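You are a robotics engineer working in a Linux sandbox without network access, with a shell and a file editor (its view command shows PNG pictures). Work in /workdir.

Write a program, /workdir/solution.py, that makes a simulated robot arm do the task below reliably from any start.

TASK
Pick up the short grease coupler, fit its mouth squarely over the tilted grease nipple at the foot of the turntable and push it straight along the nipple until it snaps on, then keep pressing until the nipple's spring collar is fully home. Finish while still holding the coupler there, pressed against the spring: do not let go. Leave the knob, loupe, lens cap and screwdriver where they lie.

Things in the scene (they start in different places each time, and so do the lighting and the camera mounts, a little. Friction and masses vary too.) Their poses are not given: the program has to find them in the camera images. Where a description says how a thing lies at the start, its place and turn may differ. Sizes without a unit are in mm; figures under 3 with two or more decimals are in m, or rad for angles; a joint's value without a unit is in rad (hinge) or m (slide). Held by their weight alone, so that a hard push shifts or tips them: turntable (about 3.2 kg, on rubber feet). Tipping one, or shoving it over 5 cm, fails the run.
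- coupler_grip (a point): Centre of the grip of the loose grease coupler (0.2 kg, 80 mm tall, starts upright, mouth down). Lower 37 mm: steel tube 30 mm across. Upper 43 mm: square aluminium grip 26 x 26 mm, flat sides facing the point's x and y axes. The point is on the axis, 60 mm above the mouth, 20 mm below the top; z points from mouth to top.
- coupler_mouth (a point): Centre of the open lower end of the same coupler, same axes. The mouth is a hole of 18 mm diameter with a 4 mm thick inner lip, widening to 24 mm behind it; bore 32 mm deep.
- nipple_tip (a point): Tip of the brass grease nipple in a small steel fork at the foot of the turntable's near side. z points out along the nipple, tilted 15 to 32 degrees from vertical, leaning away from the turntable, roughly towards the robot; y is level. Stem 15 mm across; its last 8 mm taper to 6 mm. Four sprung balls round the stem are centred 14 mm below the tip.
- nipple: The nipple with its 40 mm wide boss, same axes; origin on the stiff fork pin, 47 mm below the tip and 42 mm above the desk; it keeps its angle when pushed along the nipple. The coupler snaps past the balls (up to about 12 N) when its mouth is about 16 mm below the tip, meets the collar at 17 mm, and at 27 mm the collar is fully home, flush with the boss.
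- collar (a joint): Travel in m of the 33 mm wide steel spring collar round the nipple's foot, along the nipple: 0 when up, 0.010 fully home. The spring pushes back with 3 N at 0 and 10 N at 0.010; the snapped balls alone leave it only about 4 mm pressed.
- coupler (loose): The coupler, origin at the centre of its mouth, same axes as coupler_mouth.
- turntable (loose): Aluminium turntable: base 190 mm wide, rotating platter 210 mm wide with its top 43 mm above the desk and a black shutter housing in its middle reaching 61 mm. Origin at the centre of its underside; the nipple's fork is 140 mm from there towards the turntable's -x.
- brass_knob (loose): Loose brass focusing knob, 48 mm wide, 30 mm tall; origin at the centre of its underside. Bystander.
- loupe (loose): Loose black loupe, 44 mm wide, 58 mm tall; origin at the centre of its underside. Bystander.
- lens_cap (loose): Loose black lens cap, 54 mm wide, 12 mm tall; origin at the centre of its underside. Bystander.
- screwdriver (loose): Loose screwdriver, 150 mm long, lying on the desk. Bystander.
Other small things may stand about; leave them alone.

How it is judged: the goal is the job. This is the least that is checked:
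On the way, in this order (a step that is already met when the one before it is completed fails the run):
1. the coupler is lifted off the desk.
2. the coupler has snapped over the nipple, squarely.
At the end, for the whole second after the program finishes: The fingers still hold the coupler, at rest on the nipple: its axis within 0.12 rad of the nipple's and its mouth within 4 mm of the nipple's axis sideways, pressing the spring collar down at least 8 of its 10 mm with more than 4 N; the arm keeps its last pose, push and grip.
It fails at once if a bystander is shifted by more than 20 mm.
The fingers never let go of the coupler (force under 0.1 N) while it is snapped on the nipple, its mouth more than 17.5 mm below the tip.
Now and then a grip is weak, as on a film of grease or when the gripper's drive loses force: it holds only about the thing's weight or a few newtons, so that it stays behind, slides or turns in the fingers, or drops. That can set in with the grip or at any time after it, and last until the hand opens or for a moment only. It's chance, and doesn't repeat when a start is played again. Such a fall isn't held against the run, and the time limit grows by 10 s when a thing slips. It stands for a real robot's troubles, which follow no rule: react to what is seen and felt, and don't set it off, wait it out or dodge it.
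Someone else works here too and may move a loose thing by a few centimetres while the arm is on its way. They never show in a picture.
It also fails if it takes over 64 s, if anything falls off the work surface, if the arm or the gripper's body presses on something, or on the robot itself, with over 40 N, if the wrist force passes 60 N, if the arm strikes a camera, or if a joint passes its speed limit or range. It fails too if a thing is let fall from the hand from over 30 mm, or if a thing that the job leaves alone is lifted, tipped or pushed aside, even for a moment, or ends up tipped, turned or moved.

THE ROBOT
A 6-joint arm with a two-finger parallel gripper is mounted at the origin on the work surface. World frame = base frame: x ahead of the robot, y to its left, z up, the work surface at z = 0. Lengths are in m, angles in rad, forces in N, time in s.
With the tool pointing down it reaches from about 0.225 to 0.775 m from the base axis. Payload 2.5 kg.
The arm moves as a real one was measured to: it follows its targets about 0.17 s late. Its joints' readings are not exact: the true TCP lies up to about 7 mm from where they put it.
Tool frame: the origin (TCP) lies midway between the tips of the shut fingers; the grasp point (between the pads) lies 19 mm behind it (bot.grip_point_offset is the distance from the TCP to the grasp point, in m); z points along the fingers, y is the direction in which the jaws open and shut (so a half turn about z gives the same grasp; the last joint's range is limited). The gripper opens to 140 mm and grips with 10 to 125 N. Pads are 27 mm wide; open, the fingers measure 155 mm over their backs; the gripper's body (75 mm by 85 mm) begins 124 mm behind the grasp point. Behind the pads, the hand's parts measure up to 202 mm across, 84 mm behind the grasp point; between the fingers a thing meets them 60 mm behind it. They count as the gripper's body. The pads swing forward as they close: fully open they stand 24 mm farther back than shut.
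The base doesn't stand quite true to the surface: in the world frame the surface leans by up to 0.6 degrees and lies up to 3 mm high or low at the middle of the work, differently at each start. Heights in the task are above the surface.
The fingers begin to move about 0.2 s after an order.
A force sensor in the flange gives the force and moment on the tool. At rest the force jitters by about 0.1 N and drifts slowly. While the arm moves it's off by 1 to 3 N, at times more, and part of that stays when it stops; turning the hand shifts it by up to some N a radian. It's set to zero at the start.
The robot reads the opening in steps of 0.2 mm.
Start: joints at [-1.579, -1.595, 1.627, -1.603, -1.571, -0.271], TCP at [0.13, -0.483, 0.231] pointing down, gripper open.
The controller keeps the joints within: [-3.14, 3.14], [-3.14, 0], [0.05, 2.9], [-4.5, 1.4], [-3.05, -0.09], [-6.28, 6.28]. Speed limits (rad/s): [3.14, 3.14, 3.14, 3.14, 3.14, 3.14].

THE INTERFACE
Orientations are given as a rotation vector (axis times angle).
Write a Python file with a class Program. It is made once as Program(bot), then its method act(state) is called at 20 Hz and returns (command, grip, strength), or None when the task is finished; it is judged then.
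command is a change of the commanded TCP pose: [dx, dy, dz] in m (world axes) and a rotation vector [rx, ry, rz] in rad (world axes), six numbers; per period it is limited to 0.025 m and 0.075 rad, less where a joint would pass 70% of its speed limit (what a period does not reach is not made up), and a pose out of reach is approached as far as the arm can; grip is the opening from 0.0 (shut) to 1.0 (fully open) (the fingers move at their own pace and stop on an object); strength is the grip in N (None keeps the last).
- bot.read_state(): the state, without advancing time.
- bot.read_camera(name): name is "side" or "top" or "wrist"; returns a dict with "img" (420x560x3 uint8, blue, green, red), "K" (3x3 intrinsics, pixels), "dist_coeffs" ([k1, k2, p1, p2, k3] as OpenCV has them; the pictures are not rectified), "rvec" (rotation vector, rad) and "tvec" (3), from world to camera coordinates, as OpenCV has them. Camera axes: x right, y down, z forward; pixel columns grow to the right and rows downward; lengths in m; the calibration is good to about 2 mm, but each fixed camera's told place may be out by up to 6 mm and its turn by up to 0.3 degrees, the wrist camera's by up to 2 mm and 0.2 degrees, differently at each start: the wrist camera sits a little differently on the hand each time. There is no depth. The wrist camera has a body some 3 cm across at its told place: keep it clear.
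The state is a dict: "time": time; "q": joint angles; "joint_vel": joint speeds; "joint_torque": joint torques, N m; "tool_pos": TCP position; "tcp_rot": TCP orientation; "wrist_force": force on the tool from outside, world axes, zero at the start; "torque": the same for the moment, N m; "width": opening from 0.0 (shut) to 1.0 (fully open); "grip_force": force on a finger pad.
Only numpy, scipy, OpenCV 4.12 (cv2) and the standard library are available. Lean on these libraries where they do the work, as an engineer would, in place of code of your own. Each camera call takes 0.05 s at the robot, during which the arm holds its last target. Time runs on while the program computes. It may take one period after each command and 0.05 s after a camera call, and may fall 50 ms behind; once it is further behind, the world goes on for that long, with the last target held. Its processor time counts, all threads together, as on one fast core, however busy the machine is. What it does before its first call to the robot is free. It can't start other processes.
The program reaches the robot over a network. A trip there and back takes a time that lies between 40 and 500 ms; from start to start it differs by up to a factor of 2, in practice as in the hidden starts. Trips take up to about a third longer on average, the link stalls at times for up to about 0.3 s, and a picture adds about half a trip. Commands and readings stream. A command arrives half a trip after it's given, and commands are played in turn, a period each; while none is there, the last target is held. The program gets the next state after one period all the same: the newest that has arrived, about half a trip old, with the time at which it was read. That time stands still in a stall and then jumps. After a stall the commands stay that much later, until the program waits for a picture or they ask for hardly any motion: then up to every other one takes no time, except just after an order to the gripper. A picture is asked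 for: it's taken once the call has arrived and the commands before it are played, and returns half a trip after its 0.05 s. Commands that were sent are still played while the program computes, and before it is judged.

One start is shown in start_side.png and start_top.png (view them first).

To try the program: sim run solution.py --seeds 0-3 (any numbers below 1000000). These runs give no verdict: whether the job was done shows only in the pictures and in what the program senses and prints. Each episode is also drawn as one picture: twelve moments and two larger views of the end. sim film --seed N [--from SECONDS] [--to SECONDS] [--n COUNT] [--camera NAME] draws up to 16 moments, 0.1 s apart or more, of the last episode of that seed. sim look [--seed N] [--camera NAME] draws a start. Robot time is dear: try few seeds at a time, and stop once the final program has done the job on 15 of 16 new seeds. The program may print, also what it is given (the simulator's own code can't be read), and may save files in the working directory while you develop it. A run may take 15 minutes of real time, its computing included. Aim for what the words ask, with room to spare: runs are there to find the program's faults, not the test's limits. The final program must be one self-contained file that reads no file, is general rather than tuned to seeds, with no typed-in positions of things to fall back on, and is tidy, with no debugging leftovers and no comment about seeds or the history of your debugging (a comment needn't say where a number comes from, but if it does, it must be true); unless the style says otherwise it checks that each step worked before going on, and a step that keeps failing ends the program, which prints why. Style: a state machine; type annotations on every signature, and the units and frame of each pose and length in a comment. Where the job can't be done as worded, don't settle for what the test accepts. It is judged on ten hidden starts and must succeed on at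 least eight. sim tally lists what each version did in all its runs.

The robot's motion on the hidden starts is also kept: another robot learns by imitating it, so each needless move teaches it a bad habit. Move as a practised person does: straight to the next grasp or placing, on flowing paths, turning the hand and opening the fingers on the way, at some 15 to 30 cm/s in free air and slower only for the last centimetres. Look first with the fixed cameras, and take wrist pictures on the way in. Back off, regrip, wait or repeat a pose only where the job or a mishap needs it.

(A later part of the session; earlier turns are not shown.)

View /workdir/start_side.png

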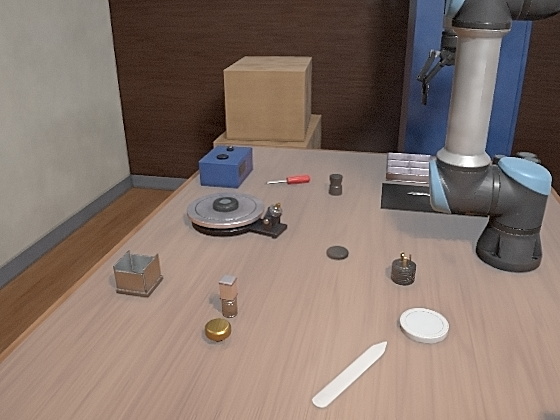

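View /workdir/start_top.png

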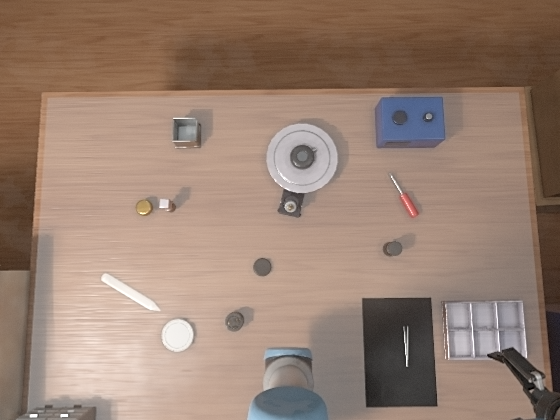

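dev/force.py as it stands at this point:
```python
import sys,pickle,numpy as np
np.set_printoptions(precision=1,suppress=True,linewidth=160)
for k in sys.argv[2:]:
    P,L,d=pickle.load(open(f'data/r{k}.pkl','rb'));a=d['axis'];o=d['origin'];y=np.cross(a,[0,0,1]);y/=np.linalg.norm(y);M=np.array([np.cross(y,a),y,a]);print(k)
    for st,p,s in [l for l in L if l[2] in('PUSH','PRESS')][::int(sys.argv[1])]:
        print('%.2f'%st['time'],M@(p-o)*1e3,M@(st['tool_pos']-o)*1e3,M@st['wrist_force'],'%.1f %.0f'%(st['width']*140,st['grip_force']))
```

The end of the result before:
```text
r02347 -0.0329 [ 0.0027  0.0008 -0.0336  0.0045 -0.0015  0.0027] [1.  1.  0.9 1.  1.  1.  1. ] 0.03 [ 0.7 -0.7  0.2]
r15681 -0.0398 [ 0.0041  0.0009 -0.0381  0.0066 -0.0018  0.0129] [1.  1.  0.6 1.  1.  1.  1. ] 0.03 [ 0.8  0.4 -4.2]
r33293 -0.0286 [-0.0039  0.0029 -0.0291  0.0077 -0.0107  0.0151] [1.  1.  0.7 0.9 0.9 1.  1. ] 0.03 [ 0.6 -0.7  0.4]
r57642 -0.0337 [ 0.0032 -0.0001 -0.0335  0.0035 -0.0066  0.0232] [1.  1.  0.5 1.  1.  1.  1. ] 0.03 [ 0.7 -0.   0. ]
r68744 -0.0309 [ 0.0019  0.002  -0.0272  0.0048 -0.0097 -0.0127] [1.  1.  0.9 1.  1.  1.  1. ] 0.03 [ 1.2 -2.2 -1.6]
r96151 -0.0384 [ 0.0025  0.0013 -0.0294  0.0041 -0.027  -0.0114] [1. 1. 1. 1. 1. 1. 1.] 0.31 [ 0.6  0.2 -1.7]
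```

```bash
cd /workdir; cat > dev/inject.py <<'E'

_B2=Program
class Program(_B2):
    n=0;on=False;used=False
    def act(s,st):
        r=super().act(st)
        if r is None: return r
        if s.state.name==PH and not s.used:
            s.n+=1
            if s.n==N: s.on=s.used=True;s.k=0
        if s.on:
            s.k+=1
            if r[1]>0: s.on=False
            elif MODE=='drop':
                if s.k>6: s.on=False
                return r[0],.22,r[2]
            else: return r[0],r[1],10.
        return r
E
cat > dev/go.sh <<'E'
cd /workdir; cat dev/vision.py dev/ctl.py > solution.py; cat solution.py dev/tail.py > dev/run.py
if [ -n "$2" ]; then echo "MODE,PH,N='$2','$3',$4" >> dev/run.py; cat dev/inject.py >> dev/run.py; fi
sim run dev/run.py --seeds $1 | tee out.txt
E
bash dev/go.sh 4-6 drop CARRY 14; bash dev/go.sh 13 weak CARRY 18;  bash dev/go.sh 14 weak PUSH 10
```

```text
seed 4: ran (42.14 s, 1.32 s of it while the program computed)
  peaks (forces smoothed over 0.04 s; joint_speed as a share of its limit): {'wrist_N': 17.69, 'joint_speed': 0.44}
  printed:
    6.0 s: the grip gave way while carrying.
    The coupler may have slid during the push.
    Pressed home: a hard stop with the mouth about 29 mm below the tip.
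    REACH 1.0 GRASP 3.4 CARRY 4.7 SLIPPED 6.0 SEARCH 6.2 STAND_UP 7.6 REACH 20.2 GRASP 22.4 CARRY 23.6 AIM 26.5 PUSH 27.2 DONE 39.8
    tt [ 0.767   0.0485  0.0093 -0.3737  0.4256] held [ 0.0047  0.0017 -0.0422  0.0008 -0.0059 -0.0106]
    press 18.5 side 5.4 grip 81
    KEY 46743
seed 5: ran (40.22 s, 1.02 s of it while the program computed)
  peaks (forces smoothed over 0.04 s; joint_speed as a share of its limit): {'wrist_N': 18.57, 'joint_speed': 0.49}
  printed:
    7.0 s: the grip gave way while carrying.
    27.0 s: the grip gave way while carrying.
    30.2 s: the grip gave way while carrying.
    The coupler may have slid during the push.
    Pressed home: a hard stop with the mouth about 31 mm below the tip.
    REACH 0.9 GRASP 4.5 CARRY 5.8 SLIPPED 7.0 SEARCH 7.2 STAND_UP 8.4 REACH 22.0 GRASP 24.4 CARRY 26.5 SLIPPED 27.0 REACH 27.2 GRASP 28.2 CARRY 29.4 SLIPPED 30.2 CARRY 30.6 AIM 31.6 PUSH 32.6 DONE 38.3
    tt [ 0.7165  0.1255  0.0075 -0.1877  0.235 ] held [ 0.001   0.002  -0.0229 -0.0026 -0.019   0.0041]
    press 19.3 side 4.7 grip 68
    KEY 22556
seed 6: ran (16.39 s, 0.88 s of it while the program computed)
  peaks (forces smoothed over 0.04 s; joint_speed as a share of its limit): {'wrist_N': 5.68, 'joint_speed': 0.69}
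  printed:
    7.7 s: the grip gave way while carrying.
    14.5 s: the fallen coupler is out of reach.
    Giving up: the fallen coupler is out of reach.
    REACH 0.8 GRASP 5.1 CARRY 6.4 SLIPPED 7.7 SEARCH 7.9 STAND_UP 9.1 FAILED 14.5
    tt [ 0.621   0.0195  0.     -0.1096  0.4102] held [ 0.     0.    -0.026  0.     0.     0.   ]
    press 2.7 side 5.5 grip 0
    KEY 17057
seed 4 drawn, picture: /workdir/pics/film_20_4.png
seed 5 drawn, picture: /workdir/pics/film_20_5.png
seed 6 drawn, picture: /workdir/pics/film_20_6.png
3 run
seed 13: ran (16.22 s, 0.18 s of it while the program computed)
  peaks (forces smoothed over 0.04 s; joint_speed as a share of its limit): {'wrist_N': 20.33, 'joint_speed': 0.36}; upsets: ['coupler was moved 32 mm at 2.6 s']
  printed:
    5.4 s: the grip gave way while carrying.
    Pressed home: a hard stop with the mouth about 25 mm below the tip.
    REACH 1.0 GRASP 3.5 CARRY 5.0 SLIPPED 5.4 CARRY 5.8 AIM 8.5 PUSH 9.3 DONE 14.2
    tt [ 0.654   0.118   0.0072 -0.2144  0.2326] held [ 0.0027  0.0026 -0.0312 -0.0028 -0.0074 -0.002 ]
    press 21.3 side 5.9 grip 68
    KEY 00903
seed 13 drawn, picture: /workdir/pics/film_21_13.png
1 run
seed 14: ran (23.73 s, 0.49 s of it while the program computed)
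  peaks (forces smoothed over 0.04 s; joint_speed as a share of its limit): {'wrist_N': 23.19, 'joint_speed': 0.4}
  printed:
    The coupler may have slid during the push.
    Pressed home: a hard stop with the mouth about 32 mm below the tip.
    REACH 1.0 GRASP 5.2 CARRY 6.5 AIM 8.9 PUSH 9.7 DONE 21.4
    tt [0.7215 0.0398 0.0084 0.3289 0.4568] held [ 0.0007  0.0021 -0.041   0.0044 -0.0109 -0.0052]
    press 24.3 side 4.0 grip 64
    KEY 28367
seed 14 drawn, picture: /workdir/pics/film_22_14.png
1 run
```

```bash
cd /workdir; python3 dev/force.py 6 46743 28367 | cut -c1-100; python3 dev/force.py 4 22556;  python3 -c "
import pickle,numpy as np,cv2
np.set_printoptions(precision=4,suppress=True,linewidth=170)
P,L,d=pickle.load(open('data/r17057.pkl','rb'));print(d['lying'])
for st,p,s in L[-95::5]: print(s,'%.2f'%st['time'],p,st['tool_pos'],st['q'].round(2),st['joint_vel'].round(1),st['wrist_force'].round(1))
"
```

View /workdir/pics/film_20_4.png

```text
46743
27.17 [  0.2   0.7 -14.4] [ -1.6  -1.5 -39.1] [-3.1 -2.1  2.4] 23.9 60
27.47 [  0.2   0.7 -10.1] [ -0.3   0.7 -17.2] [-3.  -1.4  3.2] 23.9 60
27.77 [ 0.2  0.7 -7. ] [ -0.2   0.8 -11.2] [-3.  -1.4  2.6] 23.9 60
28.07 [ 0.2  0.7 -3.7] [-0.2  0.8 -8.2] [-2.9 -1.8  2.5] 23.9 60
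28.37 [ 0.2  0.7 -0.1] [-0.2  0.8 -4.6] [-2.7 -1.5  2.6] 23.9 60
28.67 [0.2 0.7 3.6] [-0.2  0.8 -0.9] [-2.9 -1.3  2.1] 23.9 60
28.97 [0.2 0.7 7.2] [-0.2  0.8  2.7] [-3.  -1.6  2.3] 23.9 60
29.27 [0.2 0.7 9. ] [0.3 0.5 5.7] [-3.4 -1.6 -6.4] 23.9 61
29.57 [ 0.2  0.7 11.3] [0.1 0.7 8.6] [-3.2 -1.5 -0.8] 23.9 61
29.87 [ 0.2  0.7 14.6] [ 0.1  0.7 10.1] [-2.6 -1.4 -1.1] 23.9 61
30.17 [ 0.2  0.7 18.3] [-0.   0.8 13.8] [-2.7 -1.3  1. ] 23.9 61
30.47 [ 0.2  0.7 18.7] [ 0.1  0.6 16.7] [-3.6 -1.6 -4.2] 23.9 61
30.77 [ 0.2  0.7 19.5] [ 0.2  0.6 18.4] [-3.6 -1.4 -5.4] 23.9 61
31.07 [ 0.2  0.7 20.1] [ 0.3  0.6 19. ] [-4.3 -1.  -5.8] 23.9 61
31.37 [ 0.2  0.7 20.6] [ 0.3  0.6 19.5] [-4.4 -0.7 -6.5] 23.9 61
31.67 [ 0.2  0.7 21.1] [ 0.3  0.6 20. ] [-4.3 -0.8 -6.9] 23.9 62
31.97 [ 0.2  0.7 21.6] [ 0.4  0.5 20.5] [-4.5 -0.5 -8.9] 24.1 62
32.26 [ 0.2  0.7 22.1] [ 0.4  0.4 21. ] [-4.7 -0.7 -9.2] 24.1 63
32.57 [ 0.2  0.7 22.5] [ 0.4  0.5 21.4] [-5.1 -0.8 -9.2] 24.1 64
32.87 [ 0.2  0.7 23. ] [ 0.4  0.4 21.9] [-5.1 -0.8 -9.4] 24.1 64
33.17 [ 0.1  0.7 23.4] [ 0.4  0.4 22.3] [-5.  -1.3 -9.4] 24.1 65
33.47 [ 0.1  0.7 23.8] [ 0.4  0.4 22.7] [-4.9 -1.  -9.6] 24.1 66
33.77 [ 0.1  0.7 24.3] [ 0.4  0.4 23.2] [-4.9 -1.2 -9.8] 24.1 66
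34.07 [ 0.1  0.7 24.7] [ 0.4  0.4 23.6] [-4.6 -1.2 -9.7] 24.1 67
34.37 [ 0.1  0.7 25. ] [ 0.4  0.4 23.9] [-4.8 -1.1 -9.5] 24.1 68
34.67 [ 0.1  0.7 25.4] [ 0.4  0.4 24.3] [ -4.7  -1.1 -10.2] 24.1 68
34.97 [ 0.1  0.7 25.8] [ 0.4  0.4 24.7] [-5.1 -1.1 -9.9] 24.1 69
35.27 [ 0.1  0.7 26.2] [ 0.4  0.4 25.1] [ -5.   -1.4 -10. ] 24.1 70
35.57 [ 0.1  0.7 26.6] [ 0.4  0.4 25.5] [ -5.2  -1.5 -10.3] 24.1 70
35.87 [ 0.1  0.7 26.9] [ 0.4  0.4 25.8] [ -5.3  -1.2 -10.3] 24.1 71
36.17 [ 0.1  0.7 27.3] [ 0.4  0.4 26.2] [ -4.8  -1.2 -10.2] 24.1 72
36.47 [ 0.1  0.7 27.7] [ 0.3  0.4 26.6] [ -4.9  -1.5 -10.5] 24.1 73
36.77 [ 0.1  0.7 28. ] [ 0.3  0.3 26.9] [ -4.9  -1.5 -10.5] 24.1 73
37.07 [ 0.1  0.7 28.4] [ 0.4  0.3 27.3] [ -5.2  -1.9 -10.4] 24.1 74
37.37 [ 0.1  0.7 28.7] [ 0.3  0.3 27.6] [ -5.3  -1.7 -10.6] 24.1 75
37.67 [ 0.1  0.7 29.1] [ 0.3  0.3 28. ] [ -5.3  -1.6 -10.5] 24.1 75
37.97 [ 0.   0.7 29.4] [ 0.3  0.3 28.3] [ -5.5  -1.4 -10.3] 24.1 76
38.27 [ 0.   0.7 29.7] [ 0.3  0.3 28.6] [ -5.1  -1.3 -11.1] 24.1 77
38.57 [ 0.   0.7 30. ] [ 0.3  0.3 28.9] [ -5.1  -1.3 -11. ] 24.1 77
38.87 [ 0.   0.7 30.2] [ 0.4  0.3 29.1] [ -6.2  -1.2 -14. ] 24.1 79
39.17 [-0.   0.7 30.2] [ 0.5  0.2 29.2] [ -6.4  -0.9 -16.6] 24.1 80
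28367
9.68 [ -0.2  -2.1 -18.6] [ -0.2  -5.8 -41.5] [-0.2  0.2  2.7] 23.8 61
9.97 [ -0.2  -2.1 -14.4] [ -0.7  -2.4 -21. ] [-1.  -0.9  2.4] 23.8 61
10.27 [ -0.2  -2.1 -11.2] [ -0.6  -2.2 -15.4] [-0.7 -0.2  2.2] 23.8 61
10.57 [-0.2 -2.1 -7.7] [ -0.6  -2.2 -12.1] [-0.3  0.2  2.2] 23.8 61
10.88 [-0.2 -2.1 -4. ] [-0.6 -2.2 -8.5] [-0.7 -0.4  2.1] 23.8 61
11.17 [-0.2 -2.1 -0.3] [-0.6 -2.2 -4.8] [-1.1  0.2  2.2] 23.8 61
11.47 [-0.2 -2.1  3.4] [-0.6 -2.2 -1.1] [-0.9 -0.1  2.7] 23.8 61
11.77 [-0.2 -2.1  7. ] [-0.5 -2.2  2.5] [-1.  -0.1  2.2] 23.8 61
12.07 [-0.2 -2.1  8. ] [ 0.1 -1.8  5.7] [-0.6 -0.1 -7.1] 23.8 62
12.38 [-0.2 -2.1 11.3] [-0.  -2.1  7.7] [ 0.5 -0.3 -1.9] 23.8 62
12.68 [-0.2 -2.1 13.9] [-0.1 -2.1 10.1] [ 0.8 -0.3 -3.2] 23.8 62
12.97 [-0.2 -2.1 17.9] [-0.3 -2.2 13.4] [ 0.2 -0.9 -0.3] 23.8 62
13.28 [-0.2 -2.1 18.1] [-0.2 -2.1 16.8] [-1.1 -1.7 -5.1] 23.8 62
13.57 [-0.2 -2.1 18.9] [-0.1 -2.1 17.8] [-1.2 -1.3 -6.3] 23.8 62
13.87 [-0.2 -2.1 19.6] [-0.1 -2.  18.5] [-1.3 -1.6 -6.7] 23.8 62
14.18 [-0.2 -2.1 20.3] [-0.1 -2.  19.2] [-1.1 -1.5 -6.7] 23.8 62
14.47 [-0.2 -2.1 20.9] [-0.  -2.  19.8] [-1.1 -1.8 -7.2] 23.8 62
14.77 [-0.2 -2.1 21.5] [ 0.  -2.  20.4] [-1.5 -1.2 -7.2] 23.8 63
15.07 [-0.2 -2.1 22.2] [-0.  -2.  21.1] [-1.5 -1.3 -7.6] 23.8 65
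15.38 [-0.2 -2.1 22.8] [-0.  -2.  21.7] [-1.3 -0.8 -7.7] 23.8 62
15.67 [-0.2 -2.1 23.4] [-0.  -1.9 22.3] [-1.6 -0.8 -7.6] 23.9 62
15.97 [-0.2 -2.1 24.1] [-0.  -1.9 23. ] [-1.7 -1.1 -7.5] 23.9 62
16.27 [-0.2 -2.1 24.7] [-0.  -1.9 23.6] [-1.7 -0.7 -7.6] 23.9 62
16.57 [-0.2 -2.1 25.3] [-0.  -1.9 24.2] [-1.9 -0.6 -7.3] 23.9 62
16.88 [-0.2 -2.1 25.9] [-0.1 -1.9 24.8] [-1.5 -0.2 -7.8] 24.1 62
17.17 [-0.2 -2.1 26.5] [-0.1 -1.9 25.4] [-1.7 -0.5 -7.7] 24.1 62
17.48 [-0.2 -2.1 27.2] [-0.  -1.9 26.1] [-1.4 -0.7 -7.6] 24.1 62
17.77 [-0.2 -2.1 27.8] [-0.1 -1.9 26.7] [-1.5 -0.6 -7.7] 24.1 62
18.07 [-0.2 -2.1 28.4] [-0.1 -1.8 27.3] [-1.7 -0.2 -7.5] 24.3 62
18.38 [-0.2 -2.1 29.1] [-0.1 -1.8 28. ] [-1.7 -0.1 -7.3] 24.3 62
18.67 [-0.2 -2.1 29.7] [-0.1 -1.8 28.6] [-1.5 -0.2 -7.4] 24.3 62
18.97 [-0.2 -2.1 30.3] [-0.1 -1.8 29.2] [-1.8  0.2 -7.2] 24.3 62
19.27 [-0.2 -2.1 30.9] [-0.1 -1.8 29.8] [-1.8 -0.3 -7.2] 24.3 62
19.57 [-0.2 -2.1 31.6] [-0.1 -1.8 30.5] [-1.8 -0.1 -7. ] 24.5 62
19.87 [-0.2 -2.1 32.2] [-0.1 -1.8 31.1] [-1.8 -0.1 -7.2] 24.5 62
20.17 [-0.2 -2.1 32.8] [-0.1 -1.8 31.7] [-1.7 -0.5 -7.3] 24.5 62
20.48 [-0.2 -2.1 33.3] [ 0.1 -1.7 32.2] [ -3.4  -1.1 -14.3] 24.5 63
20.77 [-0.3 -2.1 33.3] [ 0.4 -1.5 32.3] [ -4.2  -2.3 -21.9] 24.5 64
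21.07 [-0.3 -2.2 33.3] [ 0.5 -1.5 32.3] [ -4.2  -2.1 -22.4] 24.5 64
22556
32.63 [-0.   0.5 -9.1] [ -3.9  -2.  -28.9] [0.6 0.  2. ] 23.3 67
32.83 [-0.   0.5 -6.1] [ -0.7   0.3 -14.5] [ 0.4 -0.3  3.1] 23.3 67
33.03 [-0.   0.5 -4.1] [-0.4  0.5 -8.6] [-0.6 -0.1  2.2] 23.3 67
33.23 [-0.   0.5 -1.1] [-0.3  0.5 -5.5] [-0.4 -0.4  2.4] 23.3 67
33.43 [-0.   0.5  1.3] [-0.3  0.5 -3.2] [-0.5  0.   2.1] 23.3 67
33.63 [-0.   0.5  4. ] [-0.3  0.5 -0.5] [-0.6  0.1  2.3] 23.3 67
33.83 [-0.   0.5  6.6] [-0.3  0.5  2.1] [-0.  -0.2  2.3] 23.3 67
34.03 [-0.   0.5  9.2] [-0.3  0.5  4.7] [-0.5 -0.3  1.9] 23.3 67
34.23 [-0.   0.5 11.8] [-0.3  0.5  7.3] [-0.5 -0.4  2. ] 23.3 67
34.43 [-0.   0.5 14.4] [-0.3  0.5  9.9] [-0.8 -0.3  2.5] 23.3 67
34.63 [-0.   0.5 17. ] [-0.3  0.5 12.5] [-0.7 -0.4  2.5] 23.3 67
34.83 [-0.   0.5 19.6] [-0.3  0.5 15.1] [-0.2 -0.2  1.8] 23.3 67
35.03 [-0.   0.5 20.2] [ 0.3  0.4 17. ] [-1.4 -0.1 -7.9] 23.3 68
35.23 [-0.   0.5 21.8] [-0.1  0.5 19.6] [-1.7  0.5 -2. ] 23.3 67
35.43 [-0.   0.5 24.8] [-0.2  0.5 20.3] [-1.7  0.4 -1.5] 23.3 67
35.63 [-0.   0.5 25.6] [-0.1  0.5 22.3] [-1.5  0.5 -1.6] 23.3 67
35.83 [-0.   0.5 28.6] [-0.3  0.5 24.6] [-1.5  0.3  0.3] 23.3 67
36.03 [-0.   0.5 29.8] [-0.2  0.5 26.2] [-2.   0.2 -4.1] 23.3 67
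36.23 [-0.   0.5 29.9] [-0.   0.4 28.7] [-1.7  0.3 -5.3] 23.3 67
36.43 [-0.   0.5 30.5] [ 0.   0.4 29.4] [-2.1  0.3 -6.5] 23.3 67
36.63 [-0.   0.5 30.9] [ 0.   0.4 29.8] [-2.4  0.4 -6.2] 23.3 67
36.83 [-0.   0.5 31.3] [ 0.1  0.4 30.2] [-2.3  0.2 -6.8] 23.3 67
37.03 [-0.   0.5 31.7] [ 0.1  0.4 30.6] [-2.6  0.4 -7.4] 23.3 67
37.23 [-0.1  0.5 31.9] [ 0.1  0.4 30.8] [ -4.    0.6 -11.3] 23.3 68
37.43 [-0.1  0.5 32. ] [ 0.2  0.3 30.9] [ -4.8   1.2 -14.8] 23.3 68
37.63 [-0.2  0.5 32. ] [ 0.3  0.3 31. ] [ -6.    1.4 -17.3] 23.3 68
37.83 [-0.3  0.5 32. ] [ 0.2  0.3 31. ] [ -5.8   1.1 -17.5] 23.3 68
[0.423  0.3186 0.3862]
SEARCH 8.54 [0.4998 0.3281 0.2   ] [0.4941 0.308  0.1946] [ 0.35 -1.42  1.54 -1.74 -1.61  2.51] [ 0.   0.3 -0.5  0.4  0.2  0. ] [ 2.1 -2.   0.7]
SEARCH 8.79 [0.4998 0.3281 0.2   ] [0.4991 0.3251 0.1991] [ 0.35 -1.36  1.45 -1.67 -1.58  2.52] [ 0.   0.1 -0.2  0.1  0.1  0. ] [ 2.1 -1.9  0.5]
STAND_UP 9.92 [0.4861 0.3265 0.1855] [0.4997 0.3281 0.2   ] [ 0.35 -1.35  1.44 -1.66 -1.57  2.52] [-0. -0.  0. -0. -0.  0.] [ 1.8 -2.3 -0.3]
STAND_UP 10.17 [0.4525 0.3226 0.15  ] [0.4926 0.3272 0.1922] [ 0.36 -1.37  1.48 -1.68 -1.57  2.58] [ 0.  -0.1  0.4 -0.2 -0.   0.5] [ 2.7 -2.   1.1]
STAND_UP 10.42 [0.4293 0.3199 0.1254] [0.4644 0.3241 0.1623] [ 0.37 -1.42  1.61 -1.77 -1.57  2.78] [ 0.1 -0.2  0.6 -0.4 -0.   0.9] [ 1.2 -2.8 -0.2]
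STAND_UP 10.67 [0.4198 0.3188 0.1154] [0.437  0.3209 0.1335] [ 0.38 -1.46  1.73 -1.85 -1.57  3.  ] [ 0.  -0.1  0.4 -0.3  0.   0.8] [ 1.8 -4.2 -0.6]
STAND_UP 11.32 [0.4211 0.3191 0.1083] [0.4195 0.3187 0.115 ] [ 0.39 -1.48  1.81 -1.9  -1.57  3.14] [-0. -0.  0. -0.  0.  0.] [ 2.1 -4.2  0.1]
STAND_UP 11.57 [0.4252 0.3201 0.0844] [0.4211 0.3191 0.1116] [ 0.39 -1.51  1.87 -1.98 -1.57  3.14] [-0.  -0.3  0.7 -1.  -0.   0. ] [ 2.8 -4.1  0.8]
STAND_UP 11.82 [0.4276 0.3206 0.0582] [0.426  0.3207 0.0918] [ 0.39 -1.62  2.14 -2.39 -1.57  3.14] [-0.  -0.3  1.3 -2.1 -0.   0. ] [ 2.5 -4.2  1.5]
STAND_UP 12.07 [0.4284 0.3208 0.0358] [0.4294 0.3217 0.0669] [ 0.39 -1.62  2.42 -2.92 -1.57  3.15] [ 0.   0.3  0.9 -2.  -0.   0. ] [ 0.8 -4.6  1.8]
STAND_UP 12.32 [0.4285 0.3209 0.0239] [0.4286 0.321  0.0445] [ 0.39 -1.52  2.53 -3.24 -1.57  3.15] [-0.   0.3  0.2 -0.6  0.   0. ] [ 2.1 -4.3  1.9]
STAND_UP 12.57 [0.4285 0.3209 0.022 ] [0.4286 0.3209 0.0297] [ 0.39 -1.46  2.55 -3.33 -1.57  3.15] [ 0.   0.2  0.  -0.2 -0.  -0. ] [ 2.2 -3.8  2. ]
STAND_UP 12.82 [0.4285 0.3209 0.022 ] [0.4286 0.3209 0.0247] [ 0.39 -1.44  2.56 -3.35 -1.57  3.15] [-0.  0.  0. -0. -0. -0.] [ 2.1 -3.9  2.1]
STAND_UP 13.07 [0.4285 0.3209 0.022 ] [0.4287 0.321  0.0243] [ 0.39 -1.44  2.56 -3.35 -1.57  3.15] [-0.  0.  0. -0. -0. -0.] [ 2.1 -4.4  2.1]
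STAND_UP 13.32 [0.4285 0.3209 0.022 ] [0.4287 0.321  0.0242] [ 0.39 -1.44  2.56 -3.35 -1.57  3.15] [-0.  0.  0.  0. -0. -0.] [ 2.1 -4.   2. ]
STAND_UP 13.57 [0.4285 0.3209 0.022 ] [0.4287 0.321  0.0243] [ 0.39 -1.44  2.56 -3.35 -1.57  3.15] [ 0.  0. -0. -0. -0. -0.] [ 2.1 -3.7  2.3]
STAND_UP 13.82 [0.4285 0.3209 0.022 ] [0.4287 0.321  0.0242] [ 0.39 -1.44  2.56 -3.35 -1.57  3.15] [-0.  0.  0. -0. -0. -0.] [ 2.1 -3.6  2.2]
STAND_UP 14.07 [0.4285 0.3209 0.022 ] [0.4287 0.321  0.0243] [ 0.39 -1.44  2.56 -3.35 -1.57  3.15] [ 0. -0. -0. -0. -0.  0.] [ 2.2 -3.9  2. ]
STAND_UP 14.32 [0.4285 0.3209 0.022 ] [0.4287 0.321  0.0242] [ 0.39 -1.44  2.56 -3.35 -1.57  3.15] [-0. -0. -0.  0. -0.  0.] [ 2.2 -4.1  1.8]
```

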